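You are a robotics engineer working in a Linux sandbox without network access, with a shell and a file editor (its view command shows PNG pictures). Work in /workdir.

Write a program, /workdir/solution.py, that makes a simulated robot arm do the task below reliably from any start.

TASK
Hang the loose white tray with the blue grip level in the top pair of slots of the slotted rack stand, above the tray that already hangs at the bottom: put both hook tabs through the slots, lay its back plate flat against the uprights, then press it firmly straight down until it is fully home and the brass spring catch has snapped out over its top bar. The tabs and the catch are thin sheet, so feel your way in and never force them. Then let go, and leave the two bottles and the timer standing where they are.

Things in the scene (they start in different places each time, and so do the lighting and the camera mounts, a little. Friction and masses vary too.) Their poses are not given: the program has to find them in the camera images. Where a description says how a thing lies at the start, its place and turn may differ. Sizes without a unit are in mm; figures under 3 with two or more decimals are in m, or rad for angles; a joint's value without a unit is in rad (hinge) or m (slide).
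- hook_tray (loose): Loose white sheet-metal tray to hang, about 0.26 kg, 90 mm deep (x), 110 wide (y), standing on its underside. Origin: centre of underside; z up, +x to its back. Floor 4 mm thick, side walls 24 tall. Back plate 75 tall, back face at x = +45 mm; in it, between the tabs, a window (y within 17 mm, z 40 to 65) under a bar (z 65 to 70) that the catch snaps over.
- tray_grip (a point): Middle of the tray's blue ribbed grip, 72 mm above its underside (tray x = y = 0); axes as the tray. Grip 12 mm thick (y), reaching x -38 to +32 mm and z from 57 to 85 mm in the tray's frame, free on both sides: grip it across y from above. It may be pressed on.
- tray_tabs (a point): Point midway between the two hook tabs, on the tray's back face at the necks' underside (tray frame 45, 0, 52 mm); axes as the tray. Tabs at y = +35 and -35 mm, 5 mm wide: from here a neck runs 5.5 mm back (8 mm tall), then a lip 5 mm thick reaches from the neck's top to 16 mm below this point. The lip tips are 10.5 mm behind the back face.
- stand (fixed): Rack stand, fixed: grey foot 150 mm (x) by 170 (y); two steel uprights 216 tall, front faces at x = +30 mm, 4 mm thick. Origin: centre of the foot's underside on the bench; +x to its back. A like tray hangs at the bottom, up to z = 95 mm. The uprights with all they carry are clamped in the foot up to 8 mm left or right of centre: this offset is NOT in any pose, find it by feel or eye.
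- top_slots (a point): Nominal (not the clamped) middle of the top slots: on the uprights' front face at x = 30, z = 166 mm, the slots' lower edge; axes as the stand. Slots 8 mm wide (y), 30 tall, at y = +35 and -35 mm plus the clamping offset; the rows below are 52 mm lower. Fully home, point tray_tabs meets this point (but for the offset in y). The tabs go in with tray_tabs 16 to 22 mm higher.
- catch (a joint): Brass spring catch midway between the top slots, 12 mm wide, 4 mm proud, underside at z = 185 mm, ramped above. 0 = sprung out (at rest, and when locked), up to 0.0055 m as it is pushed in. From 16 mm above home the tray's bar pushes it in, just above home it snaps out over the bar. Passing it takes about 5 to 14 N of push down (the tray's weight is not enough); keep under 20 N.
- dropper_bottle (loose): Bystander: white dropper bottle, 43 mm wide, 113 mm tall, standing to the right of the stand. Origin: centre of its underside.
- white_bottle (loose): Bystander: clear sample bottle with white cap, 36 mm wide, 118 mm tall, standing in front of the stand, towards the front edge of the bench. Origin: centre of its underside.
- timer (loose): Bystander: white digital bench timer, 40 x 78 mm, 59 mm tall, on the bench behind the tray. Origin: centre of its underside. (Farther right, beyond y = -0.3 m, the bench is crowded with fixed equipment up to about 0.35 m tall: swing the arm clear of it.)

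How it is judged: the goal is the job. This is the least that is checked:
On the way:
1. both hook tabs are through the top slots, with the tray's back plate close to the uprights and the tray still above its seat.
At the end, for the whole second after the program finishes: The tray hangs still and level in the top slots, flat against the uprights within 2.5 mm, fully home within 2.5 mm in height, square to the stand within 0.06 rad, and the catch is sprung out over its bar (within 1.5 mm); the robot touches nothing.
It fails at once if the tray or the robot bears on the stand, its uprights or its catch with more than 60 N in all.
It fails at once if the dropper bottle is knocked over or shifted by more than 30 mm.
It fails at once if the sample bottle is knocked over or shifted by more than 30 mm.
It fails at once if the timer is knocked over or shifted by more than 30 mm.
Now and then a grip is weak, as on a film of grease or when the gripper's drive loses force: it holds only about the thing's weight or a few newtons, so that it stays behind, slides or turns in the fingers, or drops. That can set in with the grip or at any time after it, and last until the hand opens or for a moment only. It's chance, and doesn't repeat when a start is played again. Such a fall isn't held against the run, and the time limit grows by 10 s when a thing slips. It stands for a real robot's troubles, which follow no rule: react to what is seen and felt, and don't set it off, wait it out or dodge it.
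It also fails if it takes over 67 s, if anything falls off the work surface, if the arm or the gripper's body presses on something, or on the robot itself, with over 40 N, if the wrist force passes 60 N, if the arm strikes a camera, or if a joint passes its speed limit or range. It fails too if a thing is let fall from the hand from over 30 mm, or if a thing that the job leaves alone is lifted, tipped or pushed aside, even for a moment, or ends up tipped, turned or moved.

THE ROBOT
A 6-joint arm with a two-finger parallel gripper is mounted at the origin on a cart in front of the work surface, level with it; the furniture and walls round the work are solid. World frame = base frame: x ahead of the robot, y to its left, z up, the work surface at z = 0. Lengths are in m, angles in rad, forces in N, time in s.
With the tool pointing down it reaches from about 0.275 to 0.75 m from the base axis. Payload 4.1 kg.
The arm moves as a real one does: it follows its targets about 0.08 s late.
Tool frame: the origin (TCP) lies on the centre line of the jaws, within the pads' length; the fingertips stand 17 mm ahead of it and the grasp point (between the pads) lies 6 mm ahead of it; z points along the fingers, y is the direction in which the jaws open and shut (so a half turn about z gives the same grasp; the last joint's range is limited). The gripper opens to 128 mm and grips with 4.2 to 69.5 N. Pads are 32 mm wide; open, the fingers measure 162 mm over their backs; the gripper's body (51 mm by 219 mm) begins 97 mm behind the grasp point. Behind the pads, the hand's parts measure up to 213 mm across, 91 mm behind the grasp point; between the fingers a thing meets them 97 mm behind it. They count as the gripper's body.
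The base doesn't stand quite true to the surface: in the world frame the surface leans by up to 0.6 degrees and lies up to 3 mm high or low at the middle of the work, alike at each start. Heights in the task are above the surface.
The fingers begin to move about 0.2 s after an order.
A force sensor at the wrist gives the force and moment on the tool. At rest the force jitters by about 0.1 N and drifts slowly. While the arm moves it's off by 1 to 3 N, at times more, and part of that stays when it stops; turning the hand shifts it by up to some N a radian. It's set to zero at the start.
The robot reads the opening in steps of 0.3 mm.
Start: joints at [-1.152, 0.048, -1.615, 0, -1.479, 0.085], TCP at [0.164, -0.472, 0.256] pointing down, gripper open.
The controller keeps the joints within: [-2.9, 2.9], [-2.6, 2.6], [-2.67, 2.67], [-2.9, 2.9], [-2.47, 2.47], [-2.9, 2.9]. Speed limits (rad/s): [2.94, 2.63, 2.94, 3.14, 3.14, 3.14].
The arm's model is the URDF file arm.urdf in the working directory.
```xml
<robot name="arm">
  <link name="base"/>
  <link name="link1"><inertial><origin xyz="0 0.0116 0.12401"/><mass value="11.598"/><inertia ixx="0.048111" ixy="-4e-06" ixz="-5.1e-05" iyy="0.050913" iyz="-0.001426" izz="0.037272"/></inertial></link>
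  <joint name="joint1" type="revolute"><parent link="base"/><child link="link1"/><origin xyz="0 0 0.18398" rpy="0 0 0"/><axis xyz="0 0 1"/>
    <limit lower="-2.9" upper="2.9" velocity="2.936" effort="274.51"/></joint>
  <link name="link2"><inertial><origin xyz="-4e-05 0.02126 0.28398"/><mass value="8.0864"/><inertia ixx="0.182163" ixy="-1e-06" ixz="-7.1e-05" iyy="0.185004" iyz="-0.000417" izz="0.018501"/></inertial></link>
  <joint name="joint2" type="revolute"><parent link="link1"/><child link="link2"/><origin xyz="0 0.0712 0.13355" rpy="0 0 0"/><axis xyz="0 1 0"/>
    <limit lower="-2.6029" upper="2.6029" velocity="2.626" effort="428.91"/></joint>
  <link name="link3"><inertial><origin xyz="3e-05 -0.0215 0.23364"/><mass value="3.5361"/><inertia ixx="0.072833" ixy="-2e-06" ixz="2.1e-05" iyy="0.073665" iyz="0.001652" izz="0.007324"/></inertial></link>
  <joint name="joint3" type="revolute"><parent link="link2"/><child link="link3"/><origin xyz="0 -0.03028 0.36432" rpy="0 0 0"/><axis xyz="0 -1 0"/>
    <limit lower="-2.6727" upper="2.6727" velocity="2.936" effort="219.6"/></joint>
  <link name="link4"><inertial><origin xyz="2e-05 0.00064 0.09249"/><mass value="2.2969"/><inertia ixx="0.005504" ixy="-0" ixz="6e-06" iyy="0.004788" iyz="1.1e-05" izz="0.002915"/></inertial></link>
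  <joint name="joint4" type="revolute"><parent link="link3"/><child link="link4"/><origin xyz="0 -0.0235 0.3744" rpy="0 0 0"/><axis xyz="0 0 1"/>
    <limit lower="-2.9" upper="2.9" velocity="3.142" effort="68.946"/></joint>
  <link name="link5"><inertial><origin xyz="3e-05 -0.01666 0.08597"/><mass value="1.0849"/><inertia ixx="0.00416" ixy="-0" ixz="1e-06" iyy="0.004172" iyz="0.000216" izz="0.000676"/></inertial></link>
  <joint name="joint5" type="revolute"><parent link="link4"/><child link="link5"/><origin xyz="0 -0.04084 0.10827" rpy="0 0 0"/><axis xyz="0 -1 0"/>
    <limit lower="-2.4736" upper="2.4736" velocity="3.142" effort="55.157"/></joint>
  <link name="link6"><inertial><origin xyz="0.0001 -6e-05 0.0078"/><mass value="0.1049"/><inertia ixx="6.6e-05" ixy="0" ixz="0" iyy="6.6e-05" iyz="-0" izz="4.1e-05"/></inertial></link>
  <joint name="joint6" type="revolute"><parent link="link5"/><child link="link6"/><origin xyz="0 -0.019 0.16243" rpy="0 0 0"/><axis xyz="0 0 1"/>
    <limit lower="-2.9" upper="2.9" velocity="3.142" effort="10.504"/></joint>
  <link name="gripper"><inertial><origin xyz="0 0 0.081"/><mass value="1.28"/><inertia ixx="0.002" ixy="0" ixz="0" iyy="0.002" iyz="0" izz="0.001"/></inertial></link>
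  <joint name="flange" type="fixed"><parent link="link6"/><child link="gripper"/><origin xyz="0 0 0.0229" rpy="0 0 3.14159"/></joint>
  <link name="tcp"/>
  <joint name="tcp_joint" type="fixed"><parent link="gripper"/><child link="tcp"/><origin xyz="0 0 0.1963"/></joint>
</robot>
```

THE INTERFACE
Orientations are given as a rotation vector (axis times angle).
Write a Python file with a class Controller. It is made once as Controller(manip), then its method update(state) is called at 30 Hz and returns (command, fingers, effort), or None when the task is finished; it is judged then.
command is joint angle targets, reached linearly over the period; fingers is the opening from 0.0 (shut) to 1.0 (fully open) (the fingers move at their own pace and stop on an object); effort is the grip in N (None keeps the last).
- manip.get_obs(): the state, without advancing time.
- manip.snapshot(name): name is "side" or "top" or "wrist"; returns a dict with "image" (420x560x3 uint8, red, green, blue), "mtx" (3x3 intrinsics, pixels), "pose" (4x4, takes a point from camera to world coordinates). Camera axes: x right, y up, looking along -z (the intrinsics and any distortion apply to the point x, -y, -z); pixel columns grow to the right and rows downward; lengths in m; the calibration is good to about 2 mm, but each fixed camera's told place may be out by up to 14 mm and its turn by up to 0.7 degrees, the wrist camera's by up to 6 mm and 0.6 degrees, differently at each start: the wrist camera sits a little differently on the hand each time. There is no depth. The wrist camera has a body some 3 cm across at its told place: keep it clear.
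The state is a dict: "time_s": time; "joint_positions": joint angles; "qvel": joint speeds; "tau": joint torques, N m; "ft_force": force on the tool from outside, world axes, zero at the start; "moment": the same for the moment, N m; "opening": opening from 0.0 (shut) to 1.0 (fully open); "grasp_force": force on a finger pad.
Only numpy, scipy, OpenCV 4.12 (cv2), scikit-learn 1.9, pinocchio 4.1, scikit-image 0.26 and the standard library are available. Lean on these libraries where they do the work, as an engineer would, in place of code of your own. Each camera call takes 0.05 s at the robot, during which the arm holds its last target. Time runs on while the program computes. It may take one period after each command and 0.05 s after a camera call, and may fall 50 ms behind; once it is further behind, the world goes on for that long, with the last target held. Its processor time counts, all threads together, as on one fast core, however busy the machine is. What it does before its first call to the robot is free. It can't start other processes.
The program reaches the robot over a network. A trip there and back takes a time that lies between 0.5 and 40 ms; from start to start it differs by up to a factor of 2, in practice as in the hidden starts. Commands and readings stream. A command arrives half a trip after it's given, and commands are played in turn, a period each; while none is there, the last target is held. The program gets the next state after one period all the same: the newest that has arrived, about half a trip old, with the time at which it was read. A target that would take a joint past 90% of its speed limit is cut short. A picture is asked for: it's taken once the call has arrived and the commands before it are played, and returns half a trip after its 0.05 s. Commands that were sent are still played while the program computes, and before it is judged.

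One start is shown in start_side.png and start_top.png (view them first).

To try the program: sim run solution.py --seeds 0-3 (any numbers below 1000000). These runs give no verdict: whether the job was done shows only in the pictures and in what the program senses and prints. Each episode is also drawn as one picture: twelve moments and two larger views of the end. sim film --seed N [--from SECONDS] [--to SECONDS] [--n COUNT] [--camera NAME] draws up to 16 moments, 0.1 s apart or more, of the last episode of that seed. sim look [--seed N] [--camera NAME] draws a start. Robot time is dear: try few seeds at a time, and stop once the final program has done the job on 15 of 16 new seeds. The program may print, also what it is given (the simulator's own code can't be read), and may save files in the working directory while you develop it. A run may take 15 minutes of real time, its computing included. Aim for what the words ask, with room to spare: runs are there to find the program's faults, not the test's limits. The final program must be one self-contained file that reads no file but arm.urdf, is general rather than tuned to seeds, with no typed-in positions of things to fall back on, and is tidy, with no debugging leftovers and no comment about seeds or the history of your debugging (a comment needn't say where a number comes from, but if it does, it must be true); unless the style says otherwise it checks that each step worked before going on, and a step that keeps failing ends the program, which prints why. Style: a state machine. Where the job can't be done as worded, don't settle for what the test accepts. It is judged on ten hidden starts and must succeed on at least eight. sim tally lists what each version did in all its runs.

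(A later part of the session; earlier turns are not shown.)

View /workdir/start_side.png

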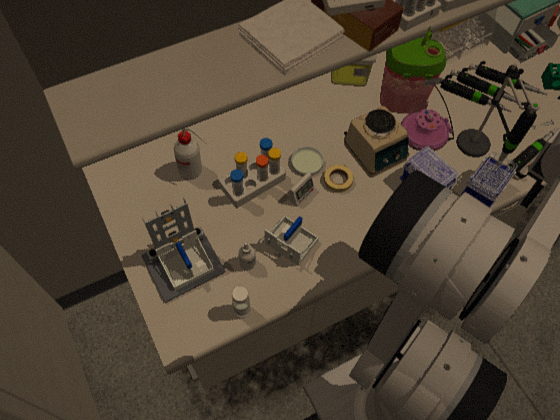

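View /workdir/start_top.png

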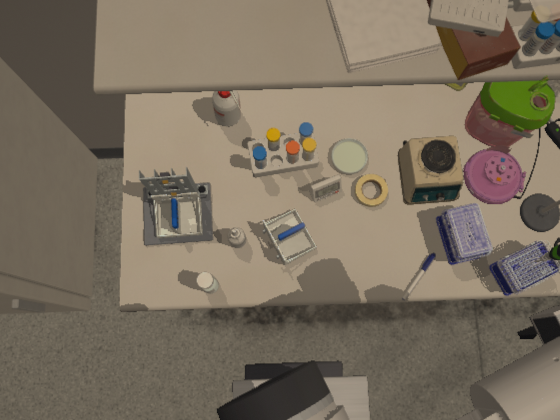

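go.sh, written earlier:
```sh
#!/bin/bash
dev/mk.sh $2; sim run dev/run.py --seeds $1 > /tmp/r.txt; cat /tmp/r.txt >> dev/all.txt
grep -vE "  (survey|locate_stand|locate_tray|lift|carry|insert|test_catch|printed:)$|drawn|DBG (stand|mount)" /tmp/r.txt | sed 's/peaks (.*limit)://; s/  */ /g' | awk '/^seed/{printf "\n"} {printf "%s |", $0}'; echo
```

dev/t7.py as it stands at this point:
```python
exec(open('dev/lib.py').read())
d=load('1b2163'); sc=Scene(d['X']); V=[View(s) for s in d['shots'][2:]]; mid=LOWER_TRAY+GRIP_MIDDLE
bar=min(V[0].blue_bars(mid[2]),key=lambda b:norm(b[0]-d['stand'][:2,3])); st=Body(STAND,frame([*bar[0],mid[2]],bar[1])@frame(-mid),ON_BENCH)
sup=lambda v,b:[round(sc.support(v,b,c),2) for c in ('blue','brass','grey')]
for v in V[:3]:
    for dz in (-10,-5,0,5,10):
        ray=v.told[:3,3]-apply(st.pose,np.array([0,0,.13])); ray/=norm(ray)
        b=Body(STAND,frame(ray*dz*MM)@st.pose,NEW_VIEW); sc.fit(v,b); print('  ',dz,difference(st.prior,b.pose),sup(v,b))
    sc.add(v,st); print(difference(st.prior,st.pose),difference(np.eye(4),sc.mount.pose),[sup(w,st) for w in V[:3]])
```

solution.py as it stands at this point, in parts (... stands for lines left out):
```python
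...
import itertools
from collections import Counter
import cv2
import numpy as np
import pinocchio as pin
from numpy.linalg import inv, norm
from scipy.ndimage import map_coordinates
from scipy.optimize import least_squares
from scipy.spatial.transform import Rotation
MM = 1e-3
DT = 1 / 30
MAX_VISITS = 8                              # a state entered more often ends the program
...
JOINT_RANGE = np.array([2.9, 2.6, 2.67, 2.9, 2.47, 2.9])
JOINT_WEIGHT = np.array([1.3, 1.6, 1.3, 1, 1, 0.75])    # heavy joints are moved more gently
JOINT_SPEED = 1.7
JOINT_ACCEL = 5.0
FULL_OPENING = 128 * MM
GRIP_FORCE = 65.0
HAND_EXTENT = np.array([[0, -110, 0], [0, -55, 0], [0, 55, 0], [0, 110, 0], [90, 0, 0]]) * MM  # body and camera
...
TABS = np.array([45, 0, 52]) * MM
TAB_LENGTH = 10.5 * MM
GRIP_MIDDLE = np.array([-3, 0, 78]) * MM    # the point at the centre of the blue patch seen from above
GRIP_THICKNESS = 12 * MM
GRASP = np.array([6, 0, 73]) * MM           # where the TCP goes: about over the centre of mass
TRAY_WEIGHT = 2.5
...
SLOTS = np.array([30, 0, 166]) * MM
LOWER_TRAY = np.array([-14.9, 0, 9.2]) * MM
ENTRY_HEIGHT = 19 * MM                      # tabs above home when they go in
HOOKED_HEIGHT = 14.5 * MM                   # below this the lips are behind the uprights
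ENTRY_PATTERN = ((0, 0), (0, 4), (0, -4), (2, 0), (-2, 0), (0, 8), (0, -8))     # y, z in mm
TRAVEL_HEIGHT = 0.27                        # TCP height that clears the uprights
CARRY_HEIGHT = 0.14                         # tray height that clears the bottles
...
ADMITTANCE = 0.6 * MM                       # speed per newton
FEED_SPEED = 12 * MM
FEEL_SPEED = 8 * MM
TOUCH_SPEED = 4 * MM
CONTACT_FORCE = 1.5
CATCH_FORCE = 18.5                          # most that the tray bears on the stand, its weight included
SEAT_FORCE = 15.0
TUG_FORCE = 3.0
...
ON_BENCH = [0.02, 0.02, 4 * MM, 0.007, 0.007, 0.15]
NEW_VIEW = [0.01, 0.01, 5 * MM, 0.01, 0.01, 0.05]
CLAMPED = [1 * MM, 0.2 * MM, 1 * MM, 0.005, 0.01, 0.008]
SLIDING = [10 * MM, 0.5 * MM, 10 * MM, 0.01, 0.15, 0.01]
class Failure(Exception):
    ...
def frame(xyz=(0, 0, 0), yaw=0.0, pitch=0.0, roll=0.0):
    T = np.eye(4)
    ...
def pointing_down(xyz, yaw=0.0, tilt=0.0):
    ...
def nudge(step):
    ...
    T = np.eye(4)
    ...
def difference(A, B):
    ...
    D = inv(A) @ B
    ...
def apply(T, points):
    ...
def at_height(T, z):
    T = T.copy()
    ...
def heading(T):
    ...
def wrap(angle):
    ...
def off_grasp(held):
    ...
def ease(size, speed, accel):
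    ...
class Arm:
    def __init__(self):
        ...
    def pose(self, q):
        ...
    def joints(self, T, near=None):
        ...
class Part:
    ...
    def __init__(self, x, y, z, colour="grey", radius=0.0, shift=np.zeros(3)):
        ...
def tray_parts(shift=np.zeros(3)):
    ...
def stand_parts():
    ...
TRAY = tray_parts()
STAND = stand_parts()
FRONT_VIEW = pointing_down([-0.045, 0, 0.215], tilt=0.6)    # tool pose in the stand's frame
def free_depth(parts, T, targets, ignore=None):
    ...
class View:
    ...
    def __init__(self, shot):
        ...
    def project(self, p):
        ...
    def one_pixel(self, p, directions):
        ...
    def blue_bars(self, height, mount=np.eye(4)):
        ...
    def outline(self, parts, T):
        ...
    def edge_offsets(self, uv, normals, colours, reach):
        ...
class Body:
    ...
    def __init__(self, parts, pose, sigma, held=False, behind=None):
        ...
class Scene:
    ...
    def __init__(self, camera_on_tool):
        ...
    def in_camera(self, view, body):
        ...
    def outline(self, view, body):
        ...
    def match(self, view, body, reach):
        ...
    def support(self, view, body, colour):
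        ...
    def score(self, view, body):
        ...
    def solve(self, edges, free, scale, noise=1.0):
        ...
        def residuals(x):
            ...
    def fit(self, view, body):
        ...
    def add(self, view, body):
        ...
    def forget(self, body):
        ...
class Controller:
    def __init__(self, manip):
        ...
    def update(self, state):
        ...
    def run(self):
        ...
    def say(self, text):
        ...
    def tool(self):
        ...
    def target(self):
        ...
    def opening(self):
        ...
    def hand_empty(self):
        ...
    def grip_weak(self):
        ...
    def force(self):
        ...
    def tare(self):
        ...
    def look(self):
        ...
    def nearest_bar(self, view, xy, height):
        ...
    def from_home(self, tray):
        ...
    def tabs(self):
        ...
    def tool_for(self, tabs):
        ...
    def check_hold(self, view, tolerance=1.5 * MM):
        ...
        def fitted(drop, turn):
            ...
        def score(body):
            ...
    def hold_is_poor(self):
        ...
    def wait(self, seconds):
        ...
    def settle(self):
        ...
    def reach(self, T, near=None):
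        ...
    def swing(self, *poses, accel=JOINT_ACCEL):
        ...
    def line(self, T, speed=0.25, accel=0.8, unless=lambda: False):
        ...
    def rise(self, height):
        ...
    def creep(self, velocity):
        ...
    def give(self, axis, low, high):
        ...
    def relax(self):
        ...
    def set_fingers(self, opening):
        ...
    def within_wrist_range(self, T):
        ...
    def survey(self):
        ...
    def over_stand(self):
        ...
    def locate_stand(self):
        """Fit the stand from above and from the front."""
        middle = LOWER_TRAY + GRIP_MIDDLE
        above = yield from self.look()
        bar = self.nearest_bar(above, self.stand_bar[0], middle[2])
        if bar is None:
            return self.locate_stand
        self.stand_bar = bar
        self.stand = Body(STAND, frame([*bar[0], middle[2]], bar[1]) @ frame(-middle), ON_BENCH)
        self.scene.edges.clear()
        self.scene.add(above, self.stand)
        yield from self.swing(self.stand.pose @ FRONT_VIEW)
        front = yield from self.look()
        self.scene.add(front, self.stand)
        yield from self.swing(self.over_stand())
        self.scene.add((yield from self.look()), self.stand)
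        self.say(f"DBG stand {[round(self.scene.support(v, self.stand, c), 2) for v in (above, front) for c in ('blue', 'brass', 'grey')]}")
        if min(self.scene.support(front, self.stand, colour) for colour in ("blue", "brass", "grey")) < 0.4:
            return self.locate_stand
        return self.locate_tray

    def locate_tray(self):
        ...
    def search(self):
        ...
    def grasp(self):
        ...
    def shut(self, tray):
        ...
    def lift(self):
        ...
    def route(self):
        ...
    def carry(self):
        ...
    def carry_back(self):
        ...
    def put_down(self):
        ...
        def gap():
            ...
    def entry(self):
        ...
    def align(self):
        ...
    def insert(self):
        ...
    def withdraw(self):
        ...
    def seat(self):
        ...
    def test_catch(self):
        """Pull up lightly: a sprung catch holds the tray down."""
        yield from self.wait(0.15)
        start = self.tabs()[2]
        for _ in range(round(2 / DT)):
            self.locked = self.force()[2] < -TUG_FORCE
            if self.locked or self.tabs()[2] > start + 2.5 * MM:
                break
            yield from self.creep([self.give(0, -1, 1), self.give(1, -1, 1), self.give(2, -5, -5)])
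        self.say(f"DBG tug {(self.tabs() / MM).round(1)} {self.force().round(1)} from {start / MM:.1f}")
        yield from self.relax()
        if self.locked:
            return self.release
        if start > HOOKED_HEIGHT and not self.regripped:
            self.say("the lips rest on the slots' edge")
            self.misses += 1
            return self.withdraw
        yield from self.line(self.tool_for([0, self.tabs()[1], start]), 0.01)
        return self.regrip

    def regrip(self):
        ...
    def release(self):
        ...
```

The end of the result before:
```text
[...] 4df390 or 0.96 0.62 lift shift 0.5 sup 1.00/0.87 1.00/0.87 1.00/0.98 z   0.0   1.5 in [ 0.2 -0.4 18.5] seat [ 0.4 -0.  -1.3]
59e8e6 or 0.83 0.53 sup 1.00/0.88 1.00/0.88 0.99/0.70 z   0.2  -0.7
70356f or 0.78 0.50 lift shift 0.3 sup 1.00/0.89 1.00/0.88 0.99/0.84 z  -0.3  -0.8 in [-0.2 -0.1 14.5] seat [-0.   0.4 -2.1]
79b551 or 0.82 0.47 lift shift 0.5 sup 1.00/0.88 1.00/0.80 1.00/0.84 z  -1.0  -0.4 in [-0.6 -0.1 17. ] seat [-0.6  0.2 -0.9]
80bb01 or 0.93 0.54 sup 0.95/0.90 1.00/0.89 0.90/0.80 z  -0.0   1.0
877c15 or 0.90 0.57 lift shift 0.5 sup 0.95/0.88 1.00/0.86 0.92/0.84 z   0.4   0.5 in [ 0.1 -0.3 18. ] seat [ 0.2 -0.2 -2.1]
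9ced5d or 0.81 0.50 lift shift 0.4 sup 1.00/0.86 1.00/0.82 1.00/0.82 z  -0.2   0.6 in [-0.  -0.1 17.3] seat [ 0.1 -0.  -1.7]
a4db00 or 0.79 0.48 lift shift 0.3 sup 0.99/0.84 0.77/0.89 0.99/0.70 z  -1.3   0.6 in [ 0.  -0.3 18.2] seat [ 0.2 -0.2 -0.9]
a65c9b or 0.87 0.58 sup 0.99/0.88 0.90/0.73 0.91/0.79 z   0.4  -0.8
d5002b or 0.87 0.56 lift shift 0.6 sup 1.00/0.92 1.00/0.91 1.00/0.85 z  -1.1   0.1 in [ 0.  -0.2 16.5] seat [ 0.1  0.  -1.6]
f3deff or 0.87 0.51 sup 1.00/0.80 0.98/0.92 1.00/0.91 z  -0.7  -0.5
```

```bash
cd /workdir; sed -i 's/for colour in ("blue", "brass", "grey")) < 0.4:/for colour in ("blue", "brass", "grey")) < 0.5:/' solution.py; dev/go.sh 15,16,17,18,22,25 | sed 's/ [0-9.]* s DBG hold[^|]*|//g'
```

```text

seed 15: ran (27.47 s, 1.46 s of it while the program computed) | {'wrist_N': 15.99, 'joint_speed': 0.7} | 9.0 s DBG tray scores [0.57 0.91] blue 1.00 | 9.0 s grasp | 17.1 s align | 20.2 s DBG in [ 0.2 -0.1 19.1] [-2.2 0.6 -0.1] | 20.2 s seat | 23.1 s DBG seat [ 0.4 0. -1.5] [-9. -1.4 15.2] | 24.0 s DBG tug [-0.8 -0.3 -0.3] [ 1.5 0.1 -3.4] from -1.1 | 24.4 s release | 26.1 s DBG final [0.4 0. ] | 26.1 s done: the tray hangs at home and the catch holds it | log d95b12 |
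seed 16: ran (28.66 s, 1.4 s of it while the program computed) | {'wrist_N': 16.08, 'joint_speed': 0.72} | 8.9 s DBG tray scores [0.58 0.87] blue 0.97 | 8.9 s grasp | 17.7 s align | 21.1 s DBG in [ 0.2 -0.1 19.2] [-1.6 0.6 0.1] | 21.1 s seat | 24.0 s DBG seat [ 0.4 0.2 -1.7] [-9.1 -1.1 14.8] | 24.9 s DBG tug [-0.9 -0.3 -0.4] [ 1. -0.3 -5.8] from -1.4 | 25.4 s release | 27.3 s DBG final [ 2.2 -0.3] | 27.3 s done: the tray hangs at home and the catch holds it | log 82a5e9 |
seed 17: ran (27.42 s, 1.47 s of it while the program computed) | {'wrist_N': 15.53, 'joint_speed': 0.7} | 9.0 s DBG tray scores [0.86 0.55] blue 0.94 | 9.0 s grasp | 16.9 s align | 20.3 s DBG in [ 0.3 -0. 19.1] [-1.7 0.3 0.2] | 20.3 s seat | 23.1 s DBG seat [ 0.6 0.2 -1.3] [-8.7 -0.4 14.8] | 24.0 s DBG tug [-0.6 -0.1 -0.1] [ 2.7 -0. -6.5] from -0.9 | 24.4 s release | 26.0 s DBG final [1. 0.3] | 26.0 s done: the tray hangs at home and the catch holds it | log 5af876 |
seed 18: ran (28.28 s, 1.49 s of it while the program computed) | {'wrist_N': 14.89, 'joint_speed': 0.71} | 9.6 s DBG tray scores [0.81 0.36] blue 0.97 | 9.6 s grasp | 17.7 s align | 20.9 s DBG in [ 0.4 -0.1 19.1] [-2.7 0.5 0.4] | 20.9 s seat | 23.8 s DBG seat [ 0.6 0.2 -1.1] [-7.8 -1.9 15. ] | 24.7 s DBG tug [-0.6 -0.5 0.1] [ 0.9 -0.4 -4.9] from -0.7 | 25.2 s release | 26.9 s DBG final [ 2.2 -0.1] | 26.9 s done: the tray hangs at home and the catch holds it | log aa49b7 |
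seed 22: ran (28.58 s, 1.47 s of it while the program computed) | {'wrist_N': 17.63, 'joint_speed': 0.7} | 9.6 s DBG tray scores [0.89 0.54] blue 1.00 | 9.6 s grasp | 17.6 s align | 21.0 s DBG in [ 0. -0.1 19.1] [-2.2 0.3 0.2] | 21.0 s seat | 23.9 s DBG seat [ 0.1 0.1 -2. ] [-10. -0.6 17. ] | 24.9 s DBG tug [-1.2 -0.2 -0.7] [ 1.2 -0.5 -5.8] from -1.6 | 25.3 s release | 27.2 s DBG final [1.6 0.1] | 27.2 s done: the tray hangs at home and the catch holds it | log 9f2129 |
seed 25: ran (28.22 s, 1.48 s of it while the program computed) | {'wrist_N': 15.56, 'joint_speed': 0.71} | 8.9 s DBG tray scores [0.47 0.94] blue 1.00 | 8.9 s grasp | 17.6 s align | 20.9 s DBG in [-0.2 -0. 19. ] [-1.8 -0.3 -0.1] | 20.9 s seat | 23.8 s DBG seat [-0.2 0.3 -1.2] [-8.9 0.1 14.4] | 24.7 s DBG tug [-1.3 -0. 0. ] [ 2.6 -0.3 -5.6] from -0.7 | 25.1 s release | 26.8 s DBG final [1.3 0.8] | 26.8 s done: the tray hangs at home and the catch holds it | log c3954f |6 run |
```

```bash
cd /workdir; ls -t pics | head -8; python - <<'E'
exec(open('dev/lib.py').read())
d=load('82a5e9'); print(heading(d['tray'])); 
for l in d['log'][340:420:4]: print('%.2f'%l['time_s'],l['joint_positions'][5].round(3),(l['ft_force']).round(1),round(l['opening']*128,1))
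trace(d,21,26,3)
E
cp $(ls -t pics/film*_16.png | head -1) /tmp/a.png
```

View /tmp/a.png

```text
film_28_25.png
film_28_22.png
film_28_18.png
film_28_17.png
film_28_16.png
film_28_15.png
film_22_15.png
film_22_14.png
-2.97600802690378
12.83 2.841 [-1.7  1.7 -1.6] 11.8
12.97 2.841 [-1.5  1.7 -2.9] 11.8
13.10 2.841 [-2.1  1.4 -3. ] 11.8
13.23 2.841 [-1.3  1.8 -1.9] 11.8
13.37 2.841 [-1.7  1.6 -2.2] 11.8
13.88 2.841 [-1.2  1.5 -2.2] 11.8
14.01 2.841 [-1.9  1.8 -4.5] 11.8
14.14 2.84 [-2.4  0.4 -3.9] 11.8
14.28 2.84 [-1.8  1.2 -3.2] 11.8
14.41 2.84 [-1.4  2.2 -2.3] 11.8
14.54 2.839 [-1.3  1.7 -1.7] 11.8
14.68 2.839 [-1.3  1.5 -0.9] 11.8
14.81 2.839 [-1.5  1.6 -2.6] 11.8
14.94 2.839 [-1.8  1.4 -2.7] 11.8
15.23 2.839 [-1.6  1.5 -2.3] 11.8
15.37 2.835 [-1.9  1.3 -2.3] 11.8
15.50 2.806 [-1.9  0.8 -1.8] 11.8
15.63 2.727 [-1.6  1.  -1.5] 11.8
15.77 2.59 [-1.8  0.5 -2.4] 11.8
15.90 2.393 [-0.6  0.9 -1.9] 11.8
21.02 [ 0.  -0.1 19.1] [ 0.6 -0.  19. ] [0. 0. 0.] [0. 0. 0.] 11.8 65.0
21.12 [ 0.2 -0.1 19.1] [ 0.8 -0.  18.5] [-2.5  0.2  0.4] [0.07 0.53 0.14] 11.8 65.0
21.23 [ 0.2 -0.1 18.8] [ 0.8 -0.  17.7] [-3.6  0.3  0.6] [0.05 0.75 0.15] 11.8 65.0
21.32 [ 0.2 -0.1 18.2] [ 0.8 -0.  16.9] [-4.9 -0.2  1.3] [0.   1.04 0.2 ] 11.8 65.0
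21.43 [ 0.3  0.  17.4] [ 0.8 -0.  16.1] [-4.9 -0.   0.8] [0.07 1.03 0.2 ] 11.8 65.0
21.52 [ 0.3  0.1 16.5] [ 0.8 -0.  15.3] [-5.3 -0.1  1.1] [0.04 1.1  0.23] 11.8 65.0
21.62 [ 0.3  0.  15.7] [ 0.8 -0.  14.5] [-4.8  0.3  1. ] [0.05 1.08 0.21] 11.8 65.0
21.73 [ 0.3  0.1 14.8] [ 0.8 -0.  13.7] [-5.   0.2  1.2] [0.06 1.07 0.21] 11.8 65.0
21.82 [ 0.3  0.1 14.1] [ 0.8 -0.  12.9] [-5.6  0.3  2.1] [0.04 1.14 0.18] 11.8 65.0
21.93 [ 0.2  0.  13.4] [ 0.8 -0.  12.1] [-6.   0.2  3.7] [0.03 1.25 0.09] 11.8 65.0
22.02 [ 0.2  0.  12.8] [ 0.8 -0.  11.3] [-6.7 -0.1  4.2] [-0.    1.35  0.05] 11.8 65.0
22.12 [ 0.2  0.1 12.1] [ 0.8 -0.  10.5] [-6.9  0.1  4.6] [0.01 1.36 0.06] 11.8 65.0
22.23 [ 0.2  0.1 11.3] [ 0.8 -0.   9.7] [-6.7  0.   4.9] [-0.    1.36  0.05] 11.8 65.0
22.32 [ 0.2  0.1 10.5] [ 0.8 -0.   8.9] [-6.9  0.   4.8] [-0.    1.36  0.04] 11.8 65.0
22.43 [0.2 0.1 9.7] [ 0.8 -0.   8.1] [-7.1 -0.1  4.8] [-0.01  1.38  0.02] 11.8 65.0
22.52 [0.2 0.1 8.9] [ 0.8 -0.   7.3] [-6.9 -0.1  5. ] [-0.    1.38 -0.  ] 11.8 65.0
22.62 [0.2 0.1 8.2] [ 0.8 -0.   6.5] [-7.   0.1  4.8] [-0.01  1.4   0.01] 11.8 65.0
22.73 [0.2 0.1 7.4] [ 0.7 -0.   5.7] [-7.3  0.1  5.5] [-0.    1.43  0.01] 11.8 65.0
22.82 [0.2 0.1 6.6] [ 0.7 -0.   4.9] [-7.3  0.2  5.2] [0.01 1.48 0.02] 11.8 65.0
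22.93 [0.1 0.  5.8] [ 0.7 -0.   4.1] [-7.6  0.2  5.9] [0.02 1.51 0.01] 11.8 65.0
23.02 [-0.3 -0.   4.6] [ 0.6 -0.   3.3] [-7.6  0.3  1.2] [0.06 1.66 0.02] 11.8 65.0
23.12 [-0.4 -0.1  3.4] [ 0.6 -0.   2.5] [-7.5  0.   1.5] [0.01 1.6  0.02] 11.8 65.0
23.23 [-0.5 -0.1  2.7] [ 0.6 -0.   1.7] [-7.2 -0.   1.7] [-0.    1.59  0.  ] 11.8 65.0
23.32 [-0.4 -0.1  1.9] [ 0.6 -0.   0.9] [-7.3 -0.1  1.6] [-0.    1.57  0.01] 11.8 65.0
23.43 [-0.4 -0.1  1.2] [ 0.6 -0.   0.1] [-7.1 -0.2  1.7] [-0.02  1.57  0.01] 11.8 65.0
23.52 [-0.5 -0.1  0.3] [ 0.6 -0.  -0.7] [-7.  -0.1  1.5] [-0.01  1.55  0.02] 11.8 65.0
23.62 [-0.1  0.1 -0.5] [ 0.6 -0.  -1.5] [ 0.2 -1.  -2.9] [-0.14  0.15  0.01] 11.8 65.0
23.73 [ 0.3  0.2 -1.1] [ 0.6 -0.  -2.3] [-3.6  0.   0.8] [0.04 0.8  0.18] 11.8 65.0
23.82 [ 0.3  0.2 -1.6] [ 0.6 -0.  -2.8] [-6.3 -0.5  9.7] [-0.19  1.07  0.21] 11.8 65.0
23.93 [ 0.3  0.2 -1.7] [ 0.6 -0.  -2.9] [-7.9 -1.1 13.3] [-0.35  1.3   0.2 ] 11.8 65.0
24.02 [ 0.4  0.2 -1.7] [ 0.2 -0.1 -2.4] [-9.1 -1.1 15.3] [-0.32  1.44  0.22] 11.8 65.0
24.12 [ 0.4  0.2 -1.7] [-0.3 -0.1 -1.6] [-7.6 -0.4 13.7] [-0.17  1.2   0.23] 11.8 65.0
24.23 [ 0.4  0.2 -1.5] [-0.6 -0.1 -1.1] [-3.4  1.2  6.1] [0.17 0.54 0.24] 11.8 65.0
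24.32 [ 0.2 -0.1 -1.4] [-0.7 -0.  -1. ] [-0.4  0.5  2. ] [0.03 0.08 0.07] 11.8 65.0
24.43 [ 0.1 -0.4 -1.4] [-0.7 -0.  -1. ] [0.2 0.2 0.8] [-0.02 -0.05  0.01] 11.8 65.0
24.52 [ 0.1 -0.4 -1.4] [-0.7 -0.  -0.6] [0.3 0.1 0.4] [-0.04 -0.07  0.01] 11.8 65.0
24.62 [-0.3 -0.5 -1.3] [-0.7 -0.  -0.3] [0.1 0.1 0.2] [0.01 0.   0.01] 11.8 65.0
24.73 [-0.7 -0.5 -1.1] [-0.7 -0.   0. ] [0.1 0.1 0. ] [-0.01 -0.01  0.01] 11.8 65.0
24.82 [-0.9 -0.4 -0.7] [-0.7 -0.   0.3] [ 0.1  0.1 -0.3] [-0.   -0.03  0.01] 11.8 65.0
24.93 [-0.9 -0.3 -0.4] [-0.7 -0.1  0.1] [ 1.7 -0.4 -7. ] [-0.08 -0.13  0.06] 11.8 65.0
25.02 [-0.9 -0.3 -0.4] [-0.6 -0.1 -0.3] [ 1.9 -0.3 -7.5] [-0.07 -0.19  0.08] 11.8 65.0
25.12 [-0.9 -0.4 -0.4] [-0.4 -0.1 -0.8] [ 1.9 -0.3 -7.4] [-0.07 -0.2   0.08] 11.8 65.0
25.23 [-0.9 -0.3 -0.4] [-0.3 -0.1 -1.2] [ 1.3 -0.4 -7. ] [-0.11 -0.06  0.05] 11.8 65.0
25.32 [-0.8 -0.3 -0.6] [-0.4 -0.1 -1.4] [-0.6 -0.3 -2.6] [-0.1   0.19 -0.01] 11.8 65.0
25.43 [-0.3  0.1 -0.6] [-0.4 -0.1 -1.4] [-0.2 -0.1 -0.7] [-0.02  0.03 -0.  ] 11.8 65.0
25.52 [-0.2  0.2 -0.6] [-0.4 -0.1 -1.4] [ 0.  -0.  -0.1] [ 0.   -0.    0.01] 11.8 65.0
25.62 [-0.1  0.2 -0.6] [-0.4 -0.1 -1.4] [ 0.1 -0.   2.8] [-0.01 -0.02  0.02] 14.1 0.0
25.73 [-0.1  0.2 -0.7] [-0.4 -0.1 -1.4] [-0.1 -0.   2.3] [-0.01  0.01  0.02] 31.4 0.0
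25.82 [-0.1  0.3 -0.8] [-0.4 -0.1 -1.4] [-0.1 -0.   2.4] [-0.01  0.   -0.  ] 46.9 0.0
25.93 [-0.1  0.2 -0.9] [-0.4 -0.1 -1.4] [0.1 0.  2.2] [-0.01 -0.01 -0.  ] 49.5 0.0
```

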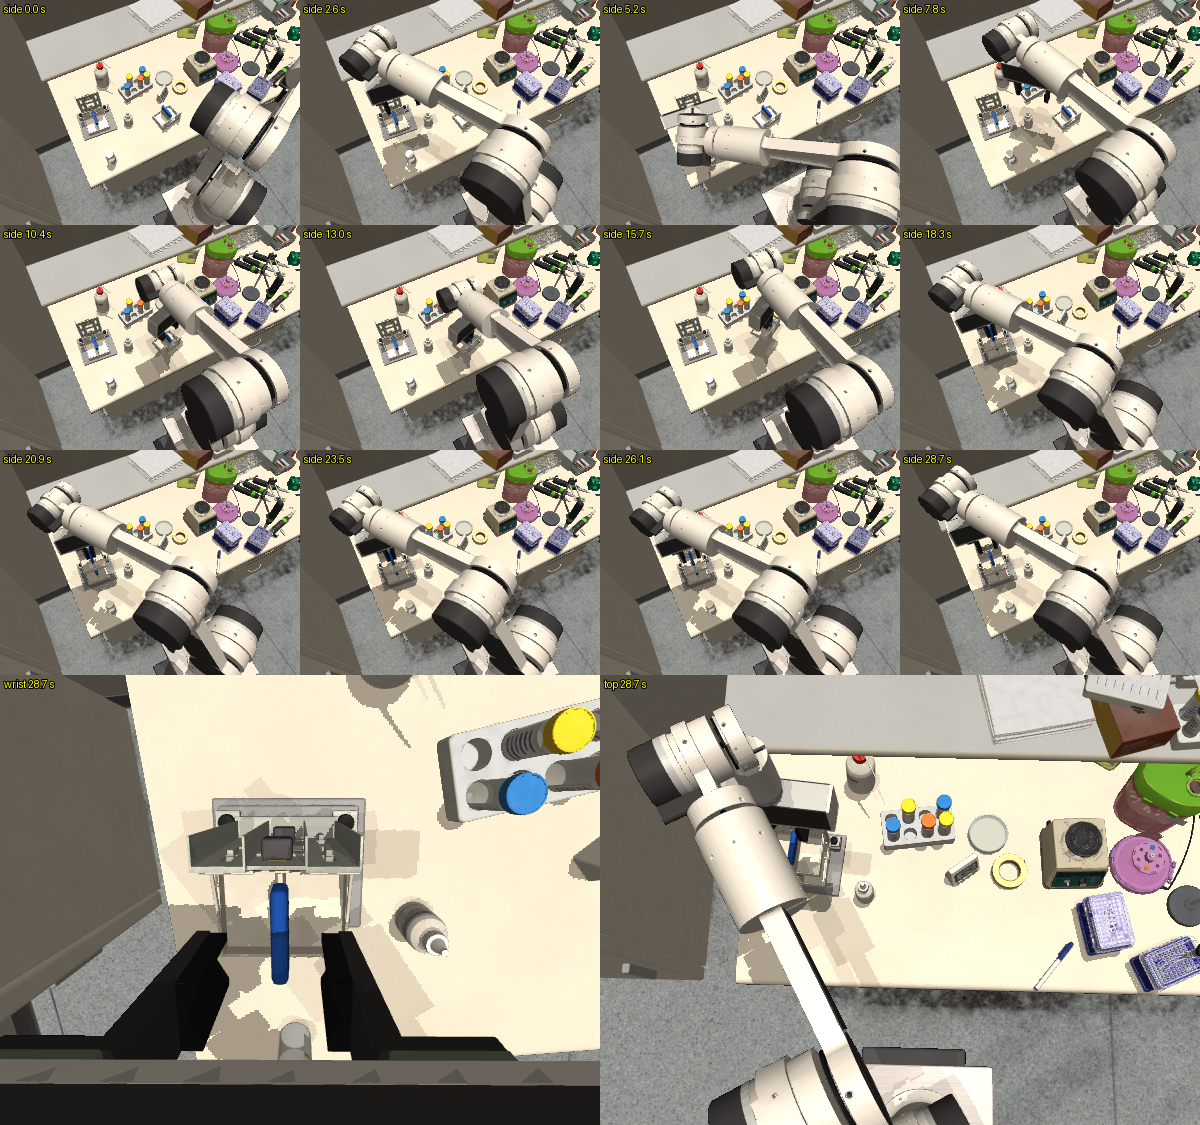

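```bash
cd /workdir; sed -i 's/self.give(2, -5, -5)/self.give(2, -4, -4)/' solution.py
cat > dev/injbase.py <<'E'

_Rec=Controller
class Controller(_Rec):
    phase=None; t0=None; over=False
    def say(s,t):
        super().say(t)
        if t==WHEN and s.t0 is None: s.t0=s.obs['time_s']+DELAY
    def update(s,st):
        on=s.t0 is not None and st['time_s']>=s.t0 and not s.over
        if on and KIND=='hidden' and st['grasp_force']>1: st=dict(st,grasp_force=65.0)
        if on and KIND=='belief': s.held=Body(TRAY,s.held.pose@frame([0.001,0,.007],pitch=.06),CLAMPED,True); s.slips+=SL; s.over=True
        r=super().update(st)
        if r is None or not on: return r
        if KIND in('weak','hidden'):
            if s.fingers>0: s.over=True
            return r[0],r[1],4.2
        if KIND=='drop':
            if st['time_s']>s.t0+.3: s.over=True
            return r[0],.16,r[2]
        return r
E
mk(){ (echo "KIND='$1';WHEN='$2';DELAY=$3;SL=${4:-0}"; cat dev/injbase.py) > dev/inj.py; }
mk hidden insert 0; dev/go.sh 10 dev/inj.py
mk drop carry 0.6; dev/go.sh 17 dev/inj.py
mk belief carry 0.5 2; dev/go.sh 18 dev/inj.py
mk drop seat 0.5; dev/go.sh 25 dev/inj.py
```

```text

seed 10: ran (32.87 s, 1.37 s of it while the program computed) | {'wrist_N': 17.4, 'joint_speed': 0.71} | 9.0 s DBG tray scores [0.89 0.38] blue 0.96 | 9.0 s grasp | 13.5 s DBG hold shift 0.4 turn 0.010 score 0.80 0.87 | 15.1 s DBG hold shift 0.1 turn 0.001 score 0.79 0.85 | 16.8 s align | 17.8 s DBG hold shift 0.3 turn 0.008 score 0.83 0.84 | 20.1 s DBG in [ 0.4 -0. 19.1] [-1.8 0.4 0.2] | 20.1 s seat | 24.0 s the fingers slide on the grip | 24.8 s regrip | 26.6 s seat | 27.6 s DBG seat [-0.4 -0. 5.9] [-5. -1.2 19. ] | 29.2 s DBG tug [-0.3 -0.2 7.2] [-2.4 -0.1 -3.1] from 6.6 | 29.8 s release | 31.5 s DBG final [ 0.8 -0.2] | 31.5 s done: the tray hangs at home and the catch holds it | log a896e8 |1 run |

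seed 17: ran (21.05 s, 1.3 s of it while the program computed) | {'wrist_N': 4.24, 'joint_speed': 0.7} | 8.9 s DBG tray scores [0.86 0.52] blue 0.94 | 8.9 s grasp | 13.4 s DBG hold shift 0.8 turn 0.010 score 0.84 0.80 | 15.1 s DBG hold shift 0.3 turn 0.000 score 0.81 0.81 | 16.8 s search | 19.7 s giving up: the tray can't be found standing on the bench | log 72a1cb |1 run |

seed 18: ran (44.28 s, 2.88 s of it while the program computed) | {'wrist_N': 14.52, 'joint_speed': 0.71} | 9.4 s DBG tray scores [0.8 0.39] blue 0.97 | 9.4 s grasp | 14.0 s DBG hold shift 0.5 turn 0.006 score 0.68 0.72 | 15.6 s DBG hold shift 0.2 turn 0.001 score 0.76 0.76 | 17.6 s align | 18.5 s DBG hold shift 5.7 turn 0.055 score 0.31 0.88 | 18.5 s the tray has slipped by 6 mm and 0.06 rad | 18.5 s carry_back | 21.1 s DBG hold shift 0.2 turn 0.006 score 0.76 0.76 | 21.1 s put_down | 25.9 s grasp | 29.4 s DBG hold shift 0.5 turn 0.002 score 0.62 0.70 | 31.7 s DBG hold shift 0.1 turn 0.001 score 0.76 0.76 | 33.7 s align | 34.5 s DBG hold shift 0.5 turn 0.003 score 0.88 0.86 | 36.9 s DBG in [ 0.5 -0. 19.1] [-1.6 -0.1 0.4] | 36.9 s seat | 39.7 s DBG seat [ 0.7 0.2 -0.9] [-7.4 -1.3 14.6] | 40.6 s DBG tug [-0.5 -0.5 0.3] [ 0.3 0.3 -4.3] from -0.6 | 41.2 s release | 42.9 s DBG final [ 1.9 -0.2] | 42.9 s done: the tray hangs at home and the catch holds it | log ec68ba |1 run |

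seed 25: ran (28.82 s, 1.38 s of it while the program computed) | {'wrist_N': 12.95, 'joint_speed': 0.71} | 8.8 s DBG tray scores [0.48 0.82] blue 1.00 | 8.8 s grasp | 13.2 s DBG hold shift 0.4 turn 0.001 score 0.85 0.87 | 14.8 s DBG hold shift 0.9 turn 0.001 score 0.85 0.90 | 17.5 s align | 18.5 s DBG hold shift 1.0 turn 0.001 score 0.84 0.81 | 20.9 s DBG in [ 0. -0. 19.1] [-1.9 -0.1 0.4] | 20.9 s seat | 23.6 s DBG seat [1.7 0.1 1.9] [-3.3 0.8 14.9] | 25.1 s DBG tug [ 1.7 -0. 2.9] [-1.2 -2.1 -4.2] from 2.9 | 25.5 s release | 27.4 s DBG final [1.4 0.1] | 27.4 s done: the tray hangs at home and the catch holds it | log 8568ca |1 run |
```

```bash
cd /workdir; python - <<'E'
exec(open('dev/lib.py').read())
d=load('a896e8'); trace(d,20,30,6); print(); d=load('8568ca'); trace(d,20.8,26,5)
I=[load(n)['shots'][i]['image'][...,::-1] for n,i in (('a896e8',-1),('8568ca',-1),('72a1cb',-2),('72a1cb',-1))]
grid(I,2)
E
```

View /tmp/a.png

```text
20.12 [ 0.1  0.1 19. ] [ 0.6  0.1 18.6] [0. 0. 0.] [0. 0. 0.] 11.8 65.0
20.32 [ 0.2 -0.1 18.3] [ 0.6  0.1 17. ] [-2.4 -0.4  0.5] [-0.06  0.51  0.02] 12.1 65.0
20.52 [ 0.2 -0.  16.5] [ 0.6  0.1 15.4] [-3.1 -0.4  0.9] [-0.04  0.69  0.02] 12.1 65.0
20.73 [ 0.2  0.  14.8] [ 0.6  0.1 13.8] [-3.5 -0.5  1. ] [-0.04  0.77  0.03] 12.1 65.0
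20.93 [ 0.3  0.1 13.4] [ 0.6  0.1 12.2] [-4.9 -0.2  3.5] [ 0.04  1.03 -0.  ] 12.1 65.0
21.12 [ 0.2 -0.  11.9] [ 0.5  0.1 10.6] [-5.8 -0.3  4.1] [-0.03  1.26 -0.01] 12.1 65.0
21.32 [ 0.  -0.1 10.3] [0.5 0.1 9. ] [-5.8 -0.5  4.3] [-0.02  1.29  0.  ] 12.1 65.0
21.52 [-0.  -0.1  8.6] [0.4 0.1 7.4] [-5.6 -0.2  4. ] [-0.03  1.31  0.01] 12.1 65.0
21.73 [-0.1 -0.1  7.1] [0.4 0.1 5.8] [-5.7 -0.4  3.9] [-0.03  1.31  0.  ] 12.1 65.0
21.93 [-0.  -0.1  5.5] [0.3 0.1 4.2] [-5.7 -0.6  4.5] [-0.05  1.26  0.  ] 12.1 65.0
22.12 [ 0.  -0.1  4. ] [0.3 0.1 2.6] [-4.2 -0.9  0.3] [-0.13  1.    0.  ] 12.1 65.0
22.32 [ 0.1 -0.   2.1] [0.3 0.1 1.1] [-3.4 -0.6  2.7] [-0.07  0.86  0.01] 12.1 65.0
22.52 [0.1 0.  0.7] [ 0.3  0.1 -0.4] [-3.4 -0.6  2.8] [-0.1   0.88  0.01] 12.1 65.0
22.73 [ 0.2  0.1 -0.7] [ 0.3  0.1 -1.8] [-3.3 -0.5  2.9] [-0.11  0.87  0.01] 12.1 65.0
22.93 [ 0.8  0.5 -2.3] [ 0.4  0.1 -3.3] [ 0.7 -0.3  0.3] [-0.03 -0.03 -0.03] 11.8 65.0
23.12 [ 0.6  0.4 -3. ] [ 0.4  0.1 -4.2] [-2.2 -0.7  9.2] [-0.16  0.52  0.  ] 12.1 65.0
23.32 [ 0.9  0.4 -3.5] [ 0.4  0.1 -4.8] [-0.9 -1.5  9.7] [-0.33  0.22 -0.  ] 12.1 65.0
23.52 [ 1.2  0.4 -4. ] [ 0.4  0.  -5.4] [-0.3 -1.3 10. ] [-0.31  0.08 -0.  ] 12.1 65.0
23.73 [ 1.4  0.4 -4.4] [ 0.5  0.  -6. ] [ 0.1 -1.1 10. ] [-0.27  0.03 -0.  ] 12.1 65.0
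23.93 [ 1.5  0.4 -5. ] [ 0.6  0.  -6.6] [ 0.2 -1.1 10.1] [-0.29 -0.02  0.01] 12.1 65.0
24.12 [ 1.6  0.4 -5.4] [ 0.5 -0.1 -5.6] [ 0.6 -0.9  9.9] [-0.2  -0.1   0.01] 12.1 65.0
24.32 [ 1.6  0.4 -5.4] [ 0.5 -0.1 -4.5] [2.6 0.1 6.3] [ 0.02 -0.53  0.01] 12.1 65.0
24.52 [ 1.6  0.1 -5. ] [ 1.   0.  -4.4] [ 7.  0. -1.] [ 0.06 -1.56 -0.01] 12.1 65.0
24.73 [ 1.6 -0.2 -4.3] [ 1.4  0.1 -4.5] [ 4.8 -0.1 -0.9] [ 0.01 -1.05 -0.01] 12.1 65.0
24.93 [ 1.6 -0.2 -4.4] [ 1.5  0.1 -4.5] [ 3.6 -0.2  0.4] [-0.06 -0.77  0.01] 11.8 65.0
25.12 [ 1.2 -0.1 -4.6] [ 1.5  0.1 -4.5] [ 1.5 -0.1  2.6] [-0.05 -0.31 -0.08] 20.2 0.0
25.32 [ 1.2 -0.  -4.5] [ 1.5  0.1 -4.5] [ 1.5 -0.2  2.9] [-0.04 -0.33 -0.09] 29.9 0.0
25.52 [ 1.2 -0.  -4.5] [ 1.   0.1 -1.7] [ 1.7 -0.1  2.9] [-0.05 -0.34 -0.09] 29.9 0.0
25.73 [ 0.  -0.6  0. ] [-0.4  0.   6.2] [ 1.1 -0.8  2.7] [-0.06 -0.35 -0.08] 29.9 0.0
25.93 [0.3 1.  8.6] [-0.4 -0.   6.3] [ 1.6 -0.3  3.2] [-0.04 -0.33 -0.08] 29.9 0.0
26.12 [-0.1  0.4  6.9] [-0.4 -0.   6.3] [ 1.8 -0.3  2.8] [-0.05 -0.32 -0.08] 29.9 0.0
26.32 [-0.4  0.1  6.1] [-0.4 -0.   6.3] [ 1.8 -0.3  2.9] [-0.04 -0.34 -0.09] 29.7 0.0
26.52 [-0.4 -0.   6.1] [-0.4 -0.   6.3] [1.7 0.5 4.1] [ 0.13 -0.17  0.48] 11.8 64.9
26.73 [-0.4 -0.   6.1] [-0.1  0.   5. ] [1.8 0.7 5.6] [ 0.18 -0.22  0.48] 11.8 64.9
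26.93 [-0.4 -0.   5.9] [-0.1 -0.   4.4] [-2.9 -1.  18. ] [-0.23  0.68  0.55] 11.8 64.9
27.12 [-0.4 -0.   5.9] [-0.1 -0.1  4.4] [-3.5 -1.3 19.3] [-0.25  0.77  0.56] 11.8 65.0
27.32 [-0.4 -0.   5.9] [-0.1 -0.1  4.5] [-3.5 -1.2 19.5] [-0.25  0.76  0.55] 11.8 65.0
27.52 [-0.4 -0.   5.9] [-0.1 -0.1  4.6] [-3.5 -1.2 19.5] [-0.25  0.77  0.55] 11.8 65.0
27.73 [-0.5 -0.   5.9] [-0.6 -0.3  5.9] [-3.3 -1.2 19. ] [-0.23  0.73  0.56] 11.8 65.0
27.93 [-0.4 -0.1  6.1] [-0.6 -0.2  6.8] [4.2 1.6 2.7] [ 0.35 -0.77  0.53] 11.8 64.9
28.12 [-0.4 -0.1  6.1] [-0.2  0.   7. ] [5.3 1.6 1.1] [ 0.38 -0.99  0.55] 11.8 64.9
28.32 [-0.4 -0.1  6.6] [0.3 0.  6.6] [ 5.1 -0.1 -2.3] [ 0.08 -0.81  0.47] 11.8 64.9
28.52 [-0.3 -0.2  6.6] [0.3 0.1 6.7] [-0.2  0.5  1.7] [0.21 0.4  0.45] 11.8 64.9
28.73 [-0.3 -0.1  6.6] [0.2 0.1 7.3] [-0.5  0.3  0.4] [0.13 0.57 0.41] 11.8 64.9
28.93 [-0.2 -0.2  6.7] [0.1 0.1 7.5] [-0.2  0.4 -1.9] [0.13 0.51 0.39] 11.8 64.9
29.12 [-0.3 -0.2  6.9] [-0.   0.1  7.7] [-0.4 -0.  -2.3] [-0.01  0.59  0.39] 11.8 64.9
29.32 [-0.3 -0.2  7.3] [-0.2  0.1  7.2] [ 0.3 -0.3 -7.8] [-0.05  0.52  0.34] 11.8 64.9
29.52 [-0.3 -0.2  7.3] [-0.4  0.   6.6] [-1.4 -0.8 -0.8] [-0.15  0.82  0.41] 11.8 64.9
29.73 [-0.3 -0.2  7.2] [-0.8 -0.1  6.7] [-1.6 -0.7  1.4] [-0.17  0.83  0.46] 11.8 64.9
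29.93 [-0.4 -0.2  7.2] [-0.9 -0.1  6.7] [ 1.2 -1.9  1.6] [-0.44  0.13  0.52] 11.8 64.9

20.82 [ 0.  -0.  19.1] [ 0.8 -0.  19. ] [0. 0. 0.] [0. 0. 0.] 11.8 64.9
20.99 [ 0.   0.  18.6] [ 0.8 -0.  17.7] [-2.3  0.3  0.7] [0.06 0.46 0.09] 11.8 64.9
21.16 [ 0.1  0.1 17.6] [ 0.8 -0.  16.3] [-4.2  0.1  1.3] [0.07 0.85 0.15] 11.8 64.9
21.32 [ 0.1  0.1 16.3] [ 0.8 -0.  15. ] [-4.1  0.1  1.1] [0.07 0.84 0.16] 11.8 64.9
21.49 [ 0.1  0.1 14.9] [ 0.8 -0.  13.7] [-3.8  0.2  1.5] [0.06 0.84 0.11] 11.8 64.9
21.66 [ 1.2  0.6 13.9] [ 0.9 -0.  12.3] [1.5 0.4 2.2] [-0.01 -0.33 -0.07] 17.8 0.0
21.82 [ 1.3  0.3 12.6] [ 1.1 -0.  11. ] [ 1.  -0.   2.2] [-0.01 -0.28 -0.07] 20.4 0.0
21.99 [ 1.3  0.1 10.7] [ 1.4 -0.   9.7] [1.3 0.1 2.5] [ 0.   -0.27 -0.06] 17.0 0.0
22.16 [1.3 0.1 9.9] [ 1.5 -0.   8.6] [-1.6 -0.4  8.6] [-0.08  0.37  0.16] 11.8 65.0
22.32 [1.4 0.1 9.1] [ 1.5 -0.   7.7] [-1.8 -0.1  9.8] [-0.04  0.43  0.16] 11.8 65.0
22.49 [1.4 0.2 7.8] [ 1.5 -0.   6.4] [-0.7 -0.   6.9] [-0.05  0.27  0.16] 11.8 65.0
22.66 [1.5 0.1 6.4] [ 1.6 -0.   5.4] [-0.8  0.1  8.4] [0.06 0.39 0.17] 11.8 65.0
22.82 [1.5 0.1 5.4] [ 1.6 -0.   4.4] [-1.2  0.2  9. ] [0.04 0.53 0.17] 11.8 65.0
22.99 [1.5 0.1 4.6] [ 1.7 -0.   3.5] [-1.   0.   9.6] [0.01 0.61 0.18] 11.8 65.0
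23.16 [1.6 0.1 3.7] [ 1.7 -0.   2.5] [-1.  -0.1 10.2] [0.02 0.71 0.18] 11.8 65.0
23.32 [1.7 0.  2.5] [ 1.9 -0.   1.6] [1.1 0.3 7.8] [0.14 0.41 0.18] 11.8 65.0
23.49 [1.7 0.  1.9] [1.9 0.  1.2] [-1.6  1.  14.7] [0.19 1.04 0.18] 11.8 65.0
23.66 [1.7 0.1 1.9] [1.8 0.1 1.8] [-2.   0.9 14.8] [0.13 1.13 0.16] 11.8 65.0
23.82 [1.7 0.1 1.9] [1.5 0.1 3.1] [-1.7  1.  14.1] [0.18 1.04 0.16] 11.8 65.0
23.99 [1.7 0.1 1.9] [1.5 0.3 3.8] [2.8 2.2 3. ] [0.44 0.05 0.17] 11.8 65.0
24.16 [ 1.7 -0.   2.2] [1.9 0.5 3.4] [ 6.3  1.1 -5.6] [ 0.26 -0.67  0.21] 11.8 65.0
24.32 [ 1.7 -0.   2.9] [2.2 0.5 2.9] [ 3.2 -0.4 -5.8] [-0.04 -0.06  0.2 ] 11.8 65.0
24.49 [ 1.7 -0.1  2.9] [2.2 0.5 2.8] [-0.3 -1.8  0.3] [-0.36  0.7   0.19] 11.8 65.0
24.66 [ 1.7 -0.   2.9] [2.1 0.4 3.2] [-0.7 -1.8  0.6] [-0.4   0.8   0.19] 11.8 65.0
24.82 [ 1.7 -0.   2.9] [2.  0.3 3.6] [-1.  -2.2 -0.9] [-0.48  0.88  0.2 ] 11.8 65.0
24.99 [ 1.7 -0.   2.9] [1.9 0.2 3.8] [-1.  -2.1 -1.1] [-0.49  0.89  0.19] 11.8 65.0
25.16 [1.7 0.  3.1] [1.9 0.  3.4] [ 1.1 -1.7 -8.7] [-0.42  0.5   0.19] 11.8 65.0
25.32 [1.7 0.  3. ] [ 1.8 -0.1  2.7] [-0.5 -1.8 -3.9] [-0.45  0.85  0.19] 11.8 65.0
25.49 [1.7 0.  3.1] [ 1.6 -0.3  2.5] [-0.8 -1.5 -1.2] [-0.43  0.97  0.19] 11.8 65.0
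25.66 [1.7 0.  3. ] [ 1.6 -0.3  2.5] [-0.5 -1.1  0.6] [-0.35  0.95  0.18] 11.8 65.0
25.82 [2.6 0.4 3.2] [ 1.6 -0.3  2.5] [ 1.7 -0.2  2.1] [-0.01 -0.31 -0.07] 20.2 0.0
25.99 [2.6 0.4 3.2] [ 1.6 -0.3  2.5] [ 1.3 -0.   2.3] [-0.01 -0.27 -0.07] 47.5 0.0
```

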